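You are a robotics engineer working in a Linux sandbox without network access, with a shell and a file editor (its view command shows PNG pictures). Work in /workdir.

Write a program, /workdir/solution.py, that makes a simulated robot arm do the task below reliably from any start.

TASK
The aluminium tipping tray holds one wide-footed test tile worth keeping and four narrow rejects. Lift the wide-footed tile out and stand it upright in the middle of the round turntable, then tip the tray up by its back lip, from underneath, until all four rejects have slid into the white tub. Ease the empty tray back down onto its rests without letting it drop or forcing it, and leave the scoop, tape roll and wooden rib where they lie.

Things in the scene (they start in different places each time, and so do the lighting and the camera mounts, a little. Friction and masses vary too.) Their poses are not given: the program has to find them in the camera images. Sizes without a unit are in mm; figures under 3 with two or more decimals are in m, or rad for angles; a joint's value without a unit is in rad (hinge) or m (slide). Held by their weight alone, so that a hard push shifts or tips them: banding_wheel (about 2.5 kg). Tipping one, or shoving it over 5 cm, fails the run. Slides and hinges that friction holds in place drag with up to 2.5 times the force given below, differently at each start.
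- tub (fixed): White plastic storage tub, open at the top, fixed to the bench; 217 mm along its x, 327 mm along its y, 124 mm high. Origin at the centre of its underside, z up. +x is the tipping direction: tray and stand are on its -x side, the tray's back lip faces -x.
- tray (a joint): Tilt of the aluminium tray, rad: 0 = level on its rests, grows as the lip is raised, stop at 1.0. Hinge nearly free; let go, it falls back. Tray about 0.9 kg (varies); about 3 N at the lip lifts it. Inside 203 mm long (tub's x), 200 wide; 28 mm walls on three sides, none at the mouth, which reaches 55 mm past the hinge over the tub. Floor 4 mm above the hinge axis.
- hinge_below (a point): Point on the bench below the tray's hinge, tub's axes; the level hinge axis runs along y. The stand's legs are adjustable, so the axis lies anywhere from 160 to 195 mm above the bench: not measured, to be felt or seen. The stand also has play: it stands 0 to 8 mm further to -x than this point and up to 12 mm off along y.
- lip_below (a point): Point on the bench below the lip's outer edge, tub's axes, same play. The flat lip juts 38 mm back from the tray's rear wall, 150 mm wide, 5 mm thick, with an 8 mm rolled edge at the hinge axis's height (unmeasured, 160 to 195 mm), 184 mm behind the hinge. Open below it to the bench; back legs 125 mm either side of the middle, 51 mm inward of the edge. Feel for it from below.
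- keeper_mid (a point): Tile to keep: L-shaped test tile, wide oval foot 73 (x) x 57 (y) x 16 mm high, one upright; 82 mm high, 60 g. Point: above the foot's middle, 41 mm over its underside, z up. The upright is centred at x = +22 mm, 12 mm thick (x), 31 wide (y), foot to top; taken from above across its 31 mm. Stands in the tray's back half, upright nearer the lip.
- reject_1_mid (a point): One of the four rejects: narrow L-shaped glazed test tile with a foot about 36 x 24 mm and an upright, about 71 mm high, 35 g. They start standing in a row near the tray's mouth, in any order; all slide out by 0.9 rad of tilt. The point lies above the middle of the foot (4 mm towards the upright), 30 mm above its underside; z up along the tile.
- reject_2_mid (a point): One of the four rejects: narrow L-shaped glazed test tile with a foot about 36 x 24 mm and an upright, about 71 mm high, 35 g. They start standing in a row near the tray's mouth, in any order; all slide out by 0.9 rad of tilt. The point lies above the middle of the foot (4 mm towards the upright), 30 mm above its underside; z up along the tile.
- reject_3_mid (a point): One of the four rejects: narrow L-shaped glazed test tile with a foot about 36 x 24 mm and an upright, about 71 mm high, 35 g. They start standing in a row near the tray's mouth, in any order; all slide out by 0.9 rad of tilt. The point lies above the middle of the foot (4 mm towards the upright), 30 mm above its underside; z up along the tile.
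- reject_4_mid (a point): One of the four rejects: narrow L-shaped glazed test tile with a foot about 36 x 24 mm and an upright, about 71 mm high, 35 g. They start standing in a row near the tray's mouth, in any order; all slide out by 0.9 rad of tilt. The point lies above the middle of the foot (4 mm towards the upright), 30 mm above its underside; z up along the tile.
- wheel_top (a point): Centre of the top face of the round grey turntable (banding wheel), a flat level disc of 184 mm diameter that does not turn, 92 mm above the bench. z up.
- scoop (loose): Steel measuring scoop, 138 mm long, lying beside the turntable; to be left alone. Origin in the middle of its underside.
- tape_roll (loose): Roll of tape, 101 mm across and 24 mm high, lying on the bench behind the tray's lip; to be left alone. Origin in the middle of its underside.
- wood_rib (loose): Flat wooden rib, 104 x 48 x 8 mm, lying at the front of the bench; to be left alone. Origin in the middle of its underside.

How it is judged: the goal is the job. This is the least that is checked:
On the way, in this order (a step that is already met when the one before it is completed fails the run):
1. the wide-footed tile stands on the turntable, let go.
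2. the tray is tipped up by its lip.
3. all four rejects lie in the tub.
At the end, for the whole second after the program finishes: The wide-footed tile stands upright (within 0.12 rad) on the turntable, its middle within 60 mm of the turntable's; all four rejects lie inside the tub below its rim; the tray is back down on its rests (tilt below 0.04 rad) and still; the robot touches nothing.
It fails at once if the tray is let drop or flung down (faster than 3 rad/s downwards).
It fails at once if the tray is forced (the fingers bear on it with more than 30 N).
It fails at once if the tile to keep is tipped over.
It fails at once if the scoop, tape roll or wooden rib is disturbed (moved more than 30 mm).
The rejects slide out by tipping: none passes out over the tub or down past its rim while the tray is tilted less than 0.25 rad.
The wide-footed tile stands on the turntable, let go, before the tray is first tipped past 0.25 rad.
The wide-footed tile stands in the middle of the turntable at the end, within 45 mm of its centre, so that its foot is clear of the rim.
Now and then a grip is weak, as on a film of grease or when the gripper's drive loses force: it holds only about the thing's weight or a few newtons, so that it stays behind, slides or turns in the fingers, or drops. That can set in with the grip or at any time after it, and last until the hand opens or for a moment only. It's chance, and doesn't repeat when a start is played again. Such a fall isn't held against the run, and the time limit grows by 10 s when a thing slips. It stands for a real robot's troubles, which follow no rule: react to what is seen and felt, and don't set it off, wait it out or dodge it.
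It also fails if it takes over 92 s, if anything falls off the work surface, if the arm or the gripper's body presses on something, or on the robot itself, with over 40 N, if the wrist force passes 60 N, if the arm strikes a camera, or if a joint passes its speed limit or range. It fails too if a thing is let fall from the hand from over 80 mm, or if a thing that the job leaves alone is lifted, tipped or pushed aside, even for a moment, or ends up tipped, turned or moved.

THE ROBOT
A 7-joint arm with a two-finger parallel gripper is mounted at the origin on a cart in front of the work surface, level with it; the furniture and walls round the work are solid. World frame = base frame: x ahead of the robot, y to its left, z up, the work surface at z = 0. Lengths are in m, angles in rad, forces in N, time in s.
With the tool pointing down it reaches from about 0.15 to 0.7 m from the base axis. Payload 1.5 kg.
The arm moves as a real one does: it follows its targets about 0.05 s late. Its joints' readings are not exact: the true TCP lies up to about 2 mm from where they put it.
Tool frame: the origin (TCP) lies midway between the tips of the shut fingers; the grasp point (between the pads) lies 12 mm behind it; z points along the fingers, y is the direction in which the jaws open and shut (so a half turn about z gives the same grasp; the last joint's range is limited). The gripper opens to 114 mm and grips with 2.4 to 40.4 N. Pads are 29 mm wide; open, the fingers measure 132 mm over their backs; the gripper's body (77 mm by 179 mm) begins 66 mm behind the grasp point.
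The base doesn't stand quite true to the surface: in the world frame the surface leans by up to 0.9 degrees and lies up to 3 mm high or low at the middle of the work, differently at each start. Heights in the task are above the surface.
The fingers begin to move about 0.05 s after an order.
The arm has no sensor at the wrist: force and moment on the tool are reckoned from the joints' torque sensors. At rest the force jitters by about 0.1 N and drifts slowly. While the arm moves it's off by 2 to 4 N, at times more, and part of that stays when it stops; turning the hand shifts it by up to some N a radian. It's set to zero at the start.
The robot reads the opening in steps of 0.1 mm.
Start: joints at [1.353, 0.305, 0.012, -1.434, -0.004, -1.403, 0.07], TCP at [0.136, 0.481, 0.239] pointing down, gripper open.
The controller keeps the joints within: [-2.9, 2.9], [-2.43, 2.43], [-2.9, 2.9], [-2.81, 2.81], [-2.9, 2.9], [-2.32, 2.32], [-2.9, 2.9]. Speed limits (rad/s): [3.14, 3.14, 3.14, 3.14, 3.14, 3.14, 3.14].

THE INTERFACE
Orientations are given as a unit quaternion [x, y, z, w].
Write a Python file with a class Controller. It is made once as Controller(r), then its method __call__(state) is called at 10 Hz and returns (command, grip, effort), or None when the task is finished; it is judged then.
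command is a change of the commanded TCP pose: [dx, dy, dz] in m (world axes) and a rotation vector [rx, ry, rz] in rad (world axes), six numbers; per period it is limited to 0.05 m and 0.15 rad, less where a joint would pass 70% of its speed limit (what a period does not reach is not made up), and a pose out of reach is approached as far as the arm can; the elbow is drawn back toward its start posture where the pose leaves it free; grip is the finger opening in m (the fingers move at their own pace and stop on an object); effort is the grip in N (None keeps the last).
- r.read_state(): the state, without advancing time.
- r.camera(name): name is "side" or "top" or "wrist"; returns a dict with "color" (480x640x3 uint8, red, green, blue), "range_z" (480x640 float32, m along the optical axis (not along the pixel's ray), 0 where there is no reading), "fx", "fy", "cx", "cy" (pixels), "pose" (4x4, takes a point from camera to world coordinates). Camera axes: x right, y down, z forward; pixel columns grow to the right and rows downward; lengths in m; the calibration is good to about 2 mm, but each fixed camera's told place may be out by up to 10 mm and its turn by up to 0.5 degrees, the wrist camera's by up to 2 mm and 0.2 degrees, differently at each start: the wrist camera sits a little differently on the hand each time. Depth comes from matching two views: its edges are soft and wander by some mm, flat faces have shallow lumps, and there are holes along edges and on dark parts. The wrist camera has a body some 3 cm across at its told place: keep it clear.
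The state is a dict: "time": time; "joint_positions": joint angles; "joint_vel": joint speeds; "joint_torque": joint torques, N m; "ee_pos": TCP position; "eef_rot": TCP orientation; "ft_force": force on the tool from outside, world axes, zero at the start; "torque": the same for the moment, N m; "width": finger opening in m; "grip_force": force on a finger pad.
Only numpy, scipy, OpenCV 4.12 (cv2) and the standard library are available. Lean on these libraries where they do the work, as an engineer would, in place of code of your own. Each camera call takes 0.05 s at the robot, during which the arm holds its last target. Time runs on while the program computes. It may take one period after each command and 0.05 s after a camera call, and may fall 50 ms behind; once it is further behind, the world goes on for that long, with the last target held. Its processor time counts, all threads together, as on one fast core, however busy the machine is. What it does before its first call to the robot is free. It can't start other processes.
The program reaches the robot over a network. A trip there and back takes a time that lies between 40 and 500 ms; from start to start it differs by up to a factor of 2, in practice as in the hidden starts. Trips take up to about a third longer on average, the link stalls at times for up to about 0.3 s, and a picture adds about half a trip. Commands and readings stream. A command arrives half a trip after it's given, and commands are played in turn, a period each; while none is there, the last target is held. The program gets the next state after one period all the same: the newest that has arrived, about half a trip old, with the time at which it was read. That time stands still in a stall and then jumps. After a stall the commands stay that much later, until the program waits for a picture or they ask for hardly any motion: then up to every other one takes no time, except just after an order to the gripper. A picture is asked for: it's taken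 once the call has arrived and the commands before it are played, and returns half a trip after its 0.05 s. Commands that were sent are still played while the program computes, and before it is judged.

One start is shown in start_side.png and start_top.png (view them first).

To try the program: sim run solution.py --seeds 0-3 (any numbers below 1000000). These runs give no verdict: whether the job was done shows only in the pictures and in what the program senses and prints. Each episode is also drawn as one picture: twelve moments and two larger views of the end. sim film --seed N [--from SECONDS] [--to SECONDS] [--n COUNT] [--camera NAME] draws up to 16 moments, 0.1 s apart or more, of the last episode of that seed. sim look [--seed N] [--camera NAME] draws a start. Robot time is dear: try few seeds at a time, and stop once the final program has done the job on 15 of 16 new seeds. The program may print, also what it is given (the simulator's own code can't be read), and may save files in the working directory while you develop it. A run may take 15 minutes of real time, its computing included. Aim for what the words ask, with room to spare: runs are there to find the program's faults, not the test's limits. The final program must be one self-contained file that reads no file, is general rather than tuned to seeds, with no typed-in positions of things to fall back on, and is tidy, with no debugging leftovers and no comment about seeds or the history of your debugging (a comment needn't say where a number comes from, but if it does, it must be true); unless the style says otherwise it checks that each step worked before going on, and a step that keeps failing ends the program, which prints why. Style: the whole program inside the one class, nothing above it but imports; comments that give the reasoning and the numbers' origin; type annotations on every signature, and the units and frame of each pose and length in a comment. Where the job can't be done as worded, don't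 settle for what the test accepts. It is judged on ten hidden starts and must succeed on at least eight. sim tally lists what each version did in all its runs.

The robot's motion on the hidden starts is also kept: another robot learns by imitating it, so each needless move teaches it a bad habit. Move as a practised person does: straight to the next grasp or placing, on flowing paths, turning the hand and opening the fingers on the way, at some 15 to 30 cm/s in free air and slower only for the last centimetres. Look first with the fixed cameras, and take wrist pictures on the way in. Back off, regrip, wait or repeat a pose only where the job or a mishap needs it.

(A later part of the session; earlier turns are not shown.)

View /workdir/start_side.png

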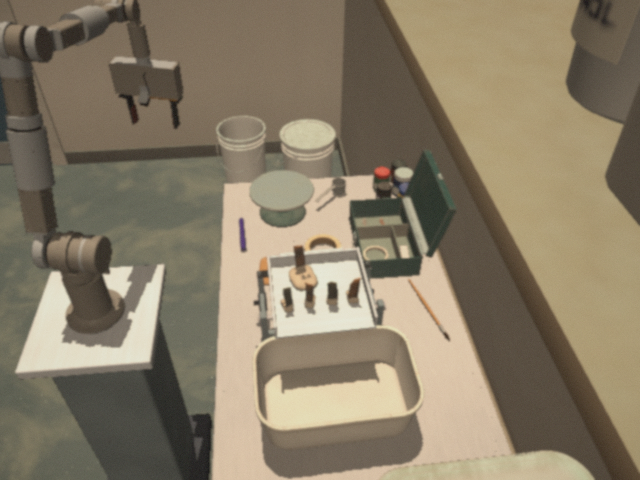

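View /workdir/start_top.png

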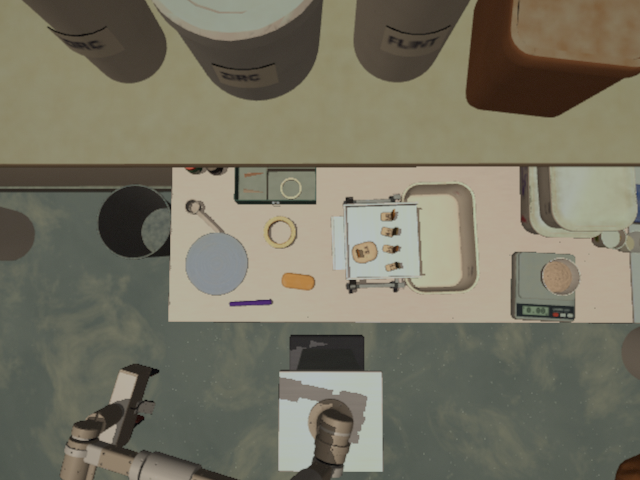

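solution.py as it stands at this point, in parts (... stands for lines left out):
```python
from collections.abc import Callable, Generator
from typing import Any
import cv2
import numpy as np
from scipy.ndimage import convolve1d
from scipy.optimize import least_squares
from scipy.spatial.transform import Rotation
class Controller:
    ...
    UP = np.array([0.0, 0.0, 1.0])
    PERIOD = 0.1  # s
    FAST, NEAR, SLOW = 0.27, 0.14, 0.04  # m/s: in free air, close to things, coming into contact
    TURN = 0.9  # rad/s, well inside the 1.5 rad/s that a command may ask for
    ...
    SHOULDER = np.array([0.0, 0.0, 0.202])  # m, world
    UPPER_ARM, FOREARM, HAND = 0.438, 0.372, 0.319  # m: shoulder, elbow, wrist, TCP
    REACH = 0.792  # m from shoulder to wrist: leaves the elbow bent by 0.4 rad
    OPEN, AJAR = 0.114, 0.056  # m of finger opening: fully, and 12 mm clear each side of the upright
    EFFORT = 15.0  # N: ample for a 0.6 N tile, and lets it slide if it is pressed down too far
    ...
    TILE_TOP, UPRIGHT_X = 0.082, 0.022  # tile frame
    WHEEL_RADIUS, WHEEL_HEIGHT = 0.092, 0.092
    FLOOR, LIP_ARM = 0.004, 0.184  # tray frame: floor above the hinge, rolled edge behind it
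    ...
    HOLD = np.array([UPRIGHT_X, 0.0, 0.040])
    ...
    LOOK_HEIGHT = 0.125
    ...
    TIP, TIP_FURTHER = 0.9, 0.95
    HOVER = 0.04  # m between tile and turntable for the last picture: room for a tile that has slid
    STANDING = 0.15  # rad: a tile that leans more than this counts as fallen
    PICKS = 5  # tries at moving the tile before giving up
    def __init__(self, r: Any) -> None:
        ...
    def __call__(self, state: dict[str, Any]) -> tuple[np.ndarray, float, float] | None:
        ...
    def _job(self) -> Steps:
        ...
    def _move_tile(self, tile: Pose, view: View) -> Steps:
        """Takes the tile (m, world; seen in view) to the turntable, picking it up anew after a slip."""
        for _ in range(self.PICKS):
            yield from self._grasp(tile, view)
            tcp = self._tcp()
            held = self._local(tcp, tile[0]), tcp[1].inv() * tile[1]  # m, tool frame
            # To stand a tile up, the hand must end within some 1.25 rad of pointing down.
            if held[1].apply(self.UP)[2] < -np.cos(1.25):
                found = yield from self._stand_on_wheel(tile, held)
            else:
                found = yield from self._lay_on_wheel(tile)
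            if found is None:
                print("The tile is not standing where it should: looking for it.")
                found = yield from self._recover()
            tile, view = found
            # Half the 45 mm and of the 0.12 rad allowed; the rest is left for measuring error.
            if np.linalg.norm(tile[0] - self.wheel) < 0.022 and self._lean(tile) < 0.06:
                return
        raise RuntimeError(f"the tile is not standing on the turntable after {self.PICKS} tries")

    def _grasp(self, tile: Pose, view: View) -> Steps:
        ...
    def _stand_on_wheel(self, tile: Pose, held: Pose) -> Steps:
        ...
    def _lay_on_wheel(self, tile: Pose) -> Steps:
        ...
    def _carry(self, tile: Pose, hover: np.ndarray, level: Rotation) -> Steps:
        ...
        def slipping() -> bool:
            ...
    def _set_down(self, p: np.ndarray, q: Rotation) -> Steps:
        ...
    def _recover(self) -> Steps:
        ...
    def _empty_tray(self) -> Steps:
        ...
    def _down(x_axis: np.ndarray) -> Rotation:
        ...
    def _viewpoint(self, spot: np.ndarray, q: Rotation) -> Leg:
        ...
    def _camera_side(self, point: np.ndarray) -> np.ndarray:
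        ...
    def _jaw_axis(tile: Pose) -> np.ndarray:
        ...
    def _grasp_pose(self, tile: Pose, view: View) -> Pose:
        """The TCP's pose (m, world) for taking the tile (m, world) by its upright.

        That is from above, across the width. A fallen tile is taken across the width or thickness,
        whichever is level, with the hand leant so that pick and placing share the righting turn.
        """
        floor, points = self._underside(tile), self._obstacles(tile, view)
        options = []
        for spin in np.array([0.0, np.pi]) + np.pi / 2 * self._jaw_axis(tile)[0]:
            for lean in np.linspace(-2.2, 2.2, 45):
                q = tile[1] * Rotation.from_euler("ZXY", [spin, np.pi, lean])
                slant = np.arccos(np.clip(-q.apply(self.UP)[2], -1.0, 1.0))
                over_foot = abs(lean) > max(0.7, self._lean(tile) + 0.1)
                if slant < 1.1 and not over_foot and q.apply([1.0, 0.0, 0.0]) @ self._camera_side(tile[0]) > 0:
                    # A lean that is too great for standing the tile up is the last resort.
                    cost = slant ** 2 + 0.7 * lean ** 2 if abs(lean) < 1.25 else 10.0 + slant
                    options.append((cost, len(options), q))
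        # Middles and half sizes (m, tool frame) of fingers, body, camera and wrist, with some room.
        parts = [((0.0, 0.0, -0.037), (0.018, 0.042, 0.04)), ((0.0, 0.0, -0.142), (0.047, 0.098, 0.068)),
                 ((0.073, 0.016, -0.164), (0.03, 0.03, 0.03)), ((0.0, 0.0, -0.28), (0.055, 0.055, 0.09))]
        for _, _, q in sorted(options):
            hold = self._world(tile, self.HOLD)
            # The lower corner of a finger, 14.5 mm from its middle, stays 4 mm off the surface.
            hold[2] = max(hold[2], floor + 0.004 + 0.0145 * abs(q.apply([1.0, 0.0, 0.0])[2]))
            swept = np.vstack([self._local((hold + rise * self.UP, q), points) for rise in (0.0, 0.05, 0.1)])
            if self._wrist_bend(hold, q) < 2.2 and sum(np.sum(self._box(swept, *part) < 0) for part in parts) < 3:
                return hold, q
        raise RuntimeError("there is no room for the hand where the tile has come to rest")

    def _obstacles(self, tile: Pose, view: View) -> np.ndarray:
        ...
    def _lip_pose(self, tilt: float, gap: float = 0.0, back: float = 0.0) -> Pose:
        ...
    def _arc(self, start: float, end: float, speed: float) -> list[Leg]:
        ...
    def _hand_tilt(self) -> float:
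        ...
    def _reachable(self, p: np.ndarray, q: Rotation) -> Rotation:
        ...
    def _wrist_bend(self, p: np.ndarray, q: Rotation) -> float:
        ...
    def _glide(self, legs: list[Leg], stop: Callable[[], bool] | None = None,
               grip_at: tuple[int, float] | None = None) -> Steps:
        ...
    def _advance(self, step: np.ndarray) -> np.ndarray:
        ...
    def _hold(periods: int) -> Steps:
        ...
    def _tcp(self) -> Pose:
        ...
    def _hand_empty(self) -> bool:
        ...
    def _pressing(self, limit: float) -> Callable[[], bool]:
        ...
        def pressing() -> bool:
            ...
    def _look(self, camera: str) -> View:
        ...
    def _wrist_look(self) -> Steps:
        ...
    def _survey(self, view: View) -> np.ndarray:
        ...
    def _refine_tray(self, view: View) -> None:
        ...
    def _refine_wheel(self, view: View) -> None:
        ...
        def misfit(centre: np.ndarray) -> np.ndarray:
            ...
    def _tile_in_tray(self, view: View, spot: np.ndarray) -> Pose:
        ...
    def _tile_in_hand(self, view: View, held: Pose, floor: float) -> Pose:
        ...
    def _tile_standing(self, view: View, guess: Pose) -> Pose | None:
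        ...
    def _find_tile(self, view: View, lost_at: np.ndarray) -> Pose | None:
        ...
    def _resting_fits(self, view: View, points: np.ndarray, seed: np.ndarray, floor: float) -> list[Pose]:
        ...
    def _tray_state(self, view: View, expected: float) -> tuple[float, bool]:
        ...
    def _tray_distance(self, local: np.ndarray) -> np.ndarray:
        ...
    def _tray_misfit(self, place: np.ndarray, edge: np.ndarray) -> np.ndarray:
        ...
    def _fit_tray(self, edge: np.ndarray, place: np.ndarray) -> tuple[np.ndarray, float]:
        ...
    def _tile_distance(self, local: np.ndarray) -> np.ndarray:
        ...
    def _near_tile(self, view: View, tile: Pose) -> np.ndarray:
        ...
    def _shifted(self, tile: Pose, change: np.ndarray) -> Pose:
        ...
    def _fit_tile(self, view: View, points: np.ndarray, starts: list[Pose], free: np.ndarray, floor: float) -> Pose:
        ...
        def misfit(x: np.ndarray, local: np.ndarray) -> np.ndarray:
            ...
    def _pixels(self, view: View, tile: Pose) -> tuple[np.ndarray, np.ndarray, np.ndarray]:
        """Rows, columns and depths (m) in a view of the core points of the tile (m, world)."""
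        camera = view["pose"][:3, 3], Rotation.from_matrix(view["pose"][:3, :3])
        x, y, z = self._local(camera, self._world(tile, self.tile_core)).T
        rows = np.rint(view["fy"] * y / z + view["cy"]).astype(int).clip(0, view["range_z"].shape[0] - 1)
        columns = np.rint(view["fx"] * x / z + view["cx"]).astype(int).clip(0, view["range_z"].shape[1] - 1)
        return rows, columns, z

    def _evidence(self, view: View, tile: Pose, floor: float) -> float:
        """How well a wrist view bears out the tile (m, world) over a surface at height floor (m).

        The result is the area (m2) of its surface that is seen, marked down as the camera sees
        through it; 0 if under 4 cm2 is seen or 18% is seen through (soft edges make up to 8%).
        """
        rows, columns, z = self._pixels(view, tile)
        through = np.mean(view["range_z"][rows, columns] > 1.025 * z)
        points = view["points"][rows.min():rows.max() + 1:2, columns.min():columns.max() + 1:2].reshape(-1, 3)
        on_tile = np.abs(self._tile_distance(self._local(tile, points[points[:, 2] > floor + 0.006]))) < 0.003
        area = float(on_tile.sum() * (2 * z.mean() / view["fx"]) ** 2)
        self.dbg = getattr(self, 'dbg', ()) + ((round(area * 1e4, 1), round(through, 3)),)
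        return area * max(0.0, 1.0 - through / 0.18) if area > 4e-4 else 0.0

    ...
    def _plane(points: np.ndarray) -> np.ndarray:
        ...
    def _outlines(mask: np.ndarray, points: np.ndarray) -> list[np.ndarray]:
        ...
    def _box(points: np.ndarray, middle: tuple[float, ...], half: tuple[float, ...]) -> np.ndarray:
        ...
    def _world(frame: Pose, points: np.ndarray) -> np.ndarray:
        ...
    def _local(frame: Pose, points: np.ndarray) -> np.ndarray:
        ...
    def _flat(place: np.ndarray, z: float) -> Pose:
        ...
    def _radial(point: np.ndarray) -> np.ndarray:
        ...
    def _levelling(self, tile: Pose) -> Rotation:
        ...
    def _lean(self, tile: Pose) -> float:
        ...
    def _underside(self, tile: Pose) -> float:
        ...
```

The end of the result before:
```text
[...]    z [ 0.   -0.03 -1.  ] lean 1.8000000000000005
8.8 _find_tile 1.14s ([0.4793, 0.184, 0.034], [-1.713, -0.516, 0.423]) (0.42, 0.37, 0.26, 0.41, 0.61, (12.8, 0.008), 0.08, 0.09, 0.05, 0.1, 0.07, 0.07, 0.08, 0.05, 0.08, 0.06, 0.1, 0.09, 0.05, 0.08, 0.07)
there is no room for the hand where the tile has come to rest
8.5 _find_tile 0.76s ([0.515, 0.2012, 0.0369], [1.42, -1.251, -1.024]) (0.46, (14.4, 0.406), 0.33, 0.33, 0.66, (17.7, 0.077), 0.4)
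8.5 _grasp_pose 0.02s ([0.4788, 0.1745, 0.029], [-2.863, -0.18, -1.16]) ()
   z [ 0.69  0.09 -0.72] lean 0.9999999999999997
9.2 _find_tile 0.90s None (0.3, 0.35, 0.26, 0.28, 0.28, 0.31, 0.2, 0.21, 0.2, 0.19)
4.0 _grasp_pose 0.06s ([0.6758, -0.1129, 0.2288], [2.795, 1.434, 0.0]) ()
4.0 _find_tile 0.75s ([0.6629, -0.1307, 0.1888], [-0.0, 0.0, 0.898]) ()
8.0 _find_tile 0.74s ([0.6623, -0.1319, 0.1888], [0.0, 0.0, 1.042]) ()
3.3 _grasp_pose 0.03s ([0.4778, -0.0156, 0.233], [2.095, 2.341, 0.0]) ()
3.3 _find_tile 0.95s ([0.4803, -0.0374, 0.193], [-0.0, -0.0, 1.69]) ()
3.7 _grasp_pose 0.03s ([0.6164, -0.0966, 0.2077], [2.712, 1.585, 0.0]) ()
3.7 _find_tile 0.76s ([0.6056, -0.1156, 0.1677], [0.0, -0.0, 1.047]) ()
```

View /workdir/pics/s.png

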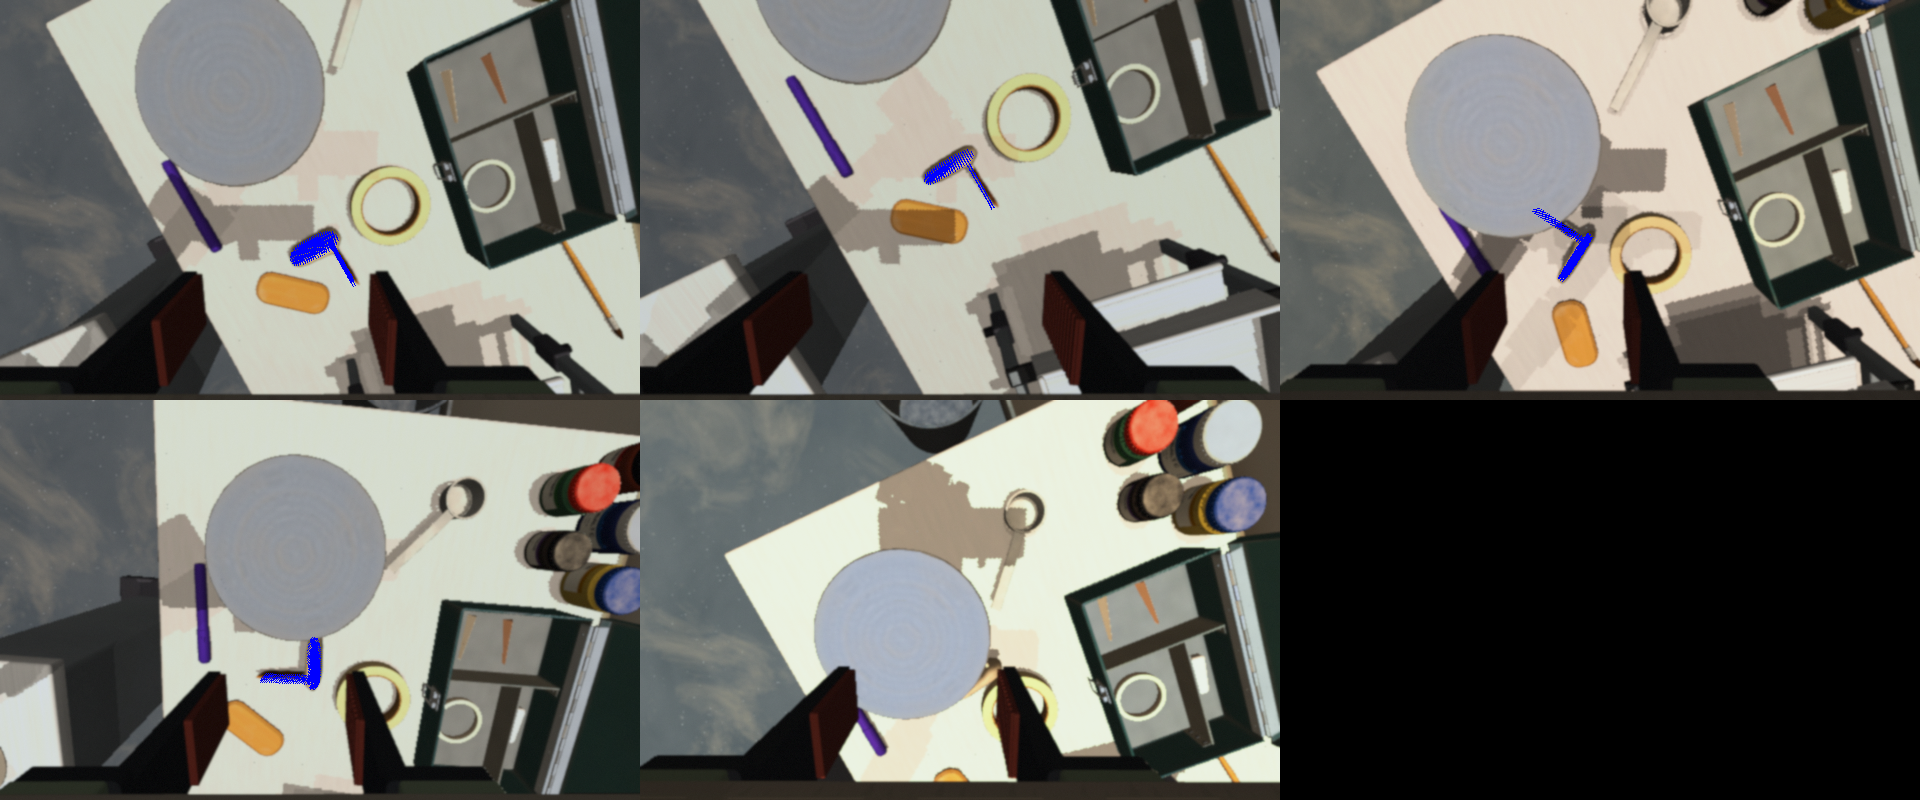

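```bash
cd /workdir; python3 - <<'E'
exec(open('ed.py').read())
between("        options = []\n","        # Middles and half",'''        spins = np.array([0.0, np.pi]) + np.pi / 2 * self._jaw_axis(tile)[0]
        angles = np.array([(spin, np.pi, lean) for spin in spins for lean in np.linspace(-2.2, 2.2, 45)])
        turns, leans = tile[1] * Rotation.from_euler("ZXY", angles), np.abs(angles[:, 2])  # leans: from the upright
        slants = np.arccos(np.clip(-turns.apply(self.UP)[:, 2], -1.0, 1.0))  # from the vertical
        usable = (slants < 1.1) & (leans < max(0.7, self._lean(tile) + 0.1))  # else it meets bench or foot
        usable &= turns.apply([1.0, 0.0, 0.0]) @ self._camera_side(tile[0]) > 0
        # A lean that is too great for standing the tile up is the last resort.
        costs = np.where(leans < self.MOST_LEAN, slants ** 2 + 0.7 * leans ** 2, 10.0 + slants)
''')
rep('''        for _, _, q in sorted(options):
            hold = self._world(tile, self.HOLD)
''','''        for option in np.flatnonzero(usable)[np.argsort(costs[usable])]:
            hold, q = self._world(tile, self.HOLD), turns[int(option)]
''')
rep('''            # To stand a tile up, the hand must end within some 1.25 rad of pointing down.
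''','')
rep("-np.cos(1.25)","-np.cos(self.MOST_LEAN)")
rep("    PICKS = 5","    MOST_LEAN = 1.25  # rad from pointing down at which the gripper's body still clears the turntable\n    PICKS = 5")
between("    def _evidence(","        rows, columns, z = self._pixels",'''    def _borne_out(self, view: View, tile: Pose, floor: float) -> bool:
        """Whether a wrist view bears out the tile (m, world) over a surface at height floor (m):
        4 cm2 of it must be seen, and no more than a fifth seen through (soft edges make up to 15%)."""
''')
rep("return area * max(0.0, 1.0 - through / 0.18) if area > 4e-4 else 0.0","return bool(area > 4e-4 and through < 0.2)")
import re
s=re.sub(r"self\._evidence\(view, tile, floor\) > 0","self._borne_out(view, tile, floor)",s)
save()
E
mk(){ (cat solution.py devtail.py; echo "MODE='$1';YD=$2"; cat inj.py) > $3; }; mk drop 0.14 dev_d.py; sim run dev_d.py --seeds 6,8,9 | cut -c1-220
```

```text
seed 6: ran (26.43 s, 0.98 s of it while the program computed)
  peaks (forces smoothed over 0.04 s; joint_speed as a share of its limit): {'wrist_N': 6.59, 'joint_speed': 0.33}
  printed:
    0.2 _survey 0.06s [0.5496, -0.0964, 0.1857] ()
    3.7 _refine_tray 0.01s None ()
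    3.7 _tile_in_tray 0.06s ([0.545, -0.1014, 0.1912], [0.0, 0.0, 1.667]) ((26.2, 0.062),)
    3.7 _grasp_pose 0.00s ([0.5429, -0.0795, 0.2312], [2.112, 2.326, 0.0]) ()
    drop at [0.52422328 0.03849254 0.28785487]
    The tile is not standing where it should: looking for it.
    8.5 _find_tile 0.37s None (0.39, 0.38, 0.19, 0.27, 0.34, 0.39, 0.32, 0.22, 0.36, 0.37)
    10.1 _tile_standing 0.01s ([0.5169, -0.0048, 0.0061], [0.0, -0.0, 1.683]) (0.56, (26.5, 0.083), 0.51, 0.37, 0.36, 0.38, (21.6, 0.073))
    10.1 _find_tile 0.22s ([0.5169, -0.0048, 0.0061], [0.0, -0.0, 1.683]) ()
    10.1 _grasp_pose 0.04s ([0.5145, 0.0171, 0.0461], [1.935, 2.165, -0.292]) ()
    16.0 _refine_wheel 0.00s None ()
    16.0 _tile_in_hand 0.10s ([0.4714, 0.3392, 0.1319], [0.005, 0.006, 1.688]) ()
    17.7 _tile_standing 0.02s ([0.4801, 0.3406, 0.0986], [-0.0, -0.0, 1.707]) ((24.6, 0.058),)
    22.3 _tray_state 0.04s (0.9226, False) (0, 4332)
    25.0 _tray_state 0.04s (-0.0063, False) (0, 3109)
    Done: the tile stands on the turntable, and the tray is empty and back on its rests.
    /workdir/data/r_1799215781.943_1872.pkl
seed 8: ran (36.9 s, 2.23 s of it while the program computed)
  peaks (forces smoothed over 0.04 s; joint_speed as a share of its limit): {'wrist_N': 5.55, 'joint_speed': 0.52}
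  printed:
    0.2 _survey 0.07s [0.5291, -0.025, 0.1778] ()
    3.5 _refine_tray 0.01s None ()
    3.5 _tile_in_tray 0.05s ([0.5274, -0.029, 0.1796], [0.0, 0.0, 1.38]) ((25.3, 0.06),)
    3.5 _grasp_pose 0.00s ([0.5316, -0.0074, 0.2196], [2.423, 2.0, 0.0]) ()
    drop at [0.51306813 0.12537911 0.27205304]
    The tile is not standing where it should: looking for it.
    7.9 _find_tile 0.65s ([0.434, 0.1561, 0.0311], [-1.622, -0.828, 0.677]) (0.48, (12.3, 0.587), 0.46, (9.0, 0.053), 0.33, 0.33, 0.67, (17.9, 0.046), 0.31, 0.17, 0.25, 0.2, 0.25, 0.22, 0.17, 0.23, 0.45, 0.29, 0.38, 0.18
    7.9 _grasp_pose 0.04s ([0.4152, 0.1969, 0.0232], [-0.96, -2.961, -0.014]) ()
    The tile is not standing where it should: looking for it.
    17.8 _find_tile 0.50s None (0.39, 0.25, 0.23, 0.34, 0.4, 0.4, 0.16, 0.28, 0.33, 0.25, 0.4, 0.16, 0.23, 0.23, 0.21)
    19.4 _find_tile 0.73s ([0.4443, 0.3037, 0.1222], [-1.765, 0.156, -0.128]) (0.19, 0.32, 0.29, 0.55, (15.8, 0.221), 0.73, (19.2, 0.105), 0.5, 0.18, 0.18, 0.44, 0.31, 0.45, 0.29, 0.24, 0.39, 0.63, 0.48, 0.18, 0.17, 0.49
    19.4 _grasp_pose 0.00s ([0.4729, 0.3384, 0.1143], [1.944, 1.627, -0.788]) ()
    25.7 _refine_wheel 0.00s None ()
    25.7 _tile_in_hand 0.05s ([0.478, 0.3315, 0.1346], [-0.006, -0.02, -0.226]) ((5.2, 0.217),)
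    27.3 _tile_standing 0.06s ([0.4721, 0.3432, 0.0921], [0.0, 0.0, -0.509]) ((14.6, 0.174),)
    32.9 _tray_state 0.04s (0.9136, False) (0, 4011)
    35.5 _tray_state 0.04s (0.0174, False) (0, 2666)
    Done: the tile stands on the turntable, and the tray is empty and back on its rests.
    /workdir/data/r_1799215796.819_1870.pkl
seed 9: ran (24.41 s, 0.55 s of it while the program computed)
  peaks (forces smoothed over 0.04 s; joint_speed as a share of its limit): {'wrist_N': 6.17, 'joint_speed': 0.4}
  printed:
    0.2 _survey 0.07s [0.5794, -0.0925, 0.1931] ()
    3.7 _refine_tray 0.01s None ()
    3.7 _tile_in_tray 0.06s ([0.5687, -0.1018, 0.194], [0.0, 0.0, 1.283]) ((26.0, 0.063),)
    3.7 _grasp_pose 0.00s ([0.5749, -0.0807, 0.234], [2.517, 1.88, 0.0]) ()
    drop at [0.54772384 0.05526386 0.28630586]
    The tile is not standing where it should: looking for it.
    8.4 _find_tile 0.20s ([0.488, 0.0395, 0.0034], [0.165, 0.17, 2.011]) (0.78, (26.0, 0.057), 0.57, 0.47, 0.51, 0.46)
    8.4 _grasp_pose 0.01s ([0.4862, 0.0612, 0.0435], [-1.595, -2.536, 0.214]) ()
    14.2 _refine_wheel 0.01s None ()
    14.2 _tile_in_hand 0.10s ([0.4746, 0.3451, 0.1345], [0.007, 0.007, 1.352]) ()
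    15.8 _tile_standing 0.02s ([0.4803, 0.3409, 0.0911], [-0.0, -0.0, 1.367]) ((23.5, 0.083),)
    20.3 _tray_state 0.04s (0.8911, False) (0, 4373)
    23.0 _tray_state 0.04s (0.0013, False) (0, 2928)
    Done: the tile stands on the turntable, and the tray is empty and back on its rests.
    /workdir/data/r_1799215785.808_1869.pkl
seed 6 drawn, picture: /workdir/pics/film_19_6.png
seed 8 drawn, picture: /workdir/pics/film_19_8.png
seed 9 drawn, picture: /workdir/pics/film_19_9.png
3 run
```

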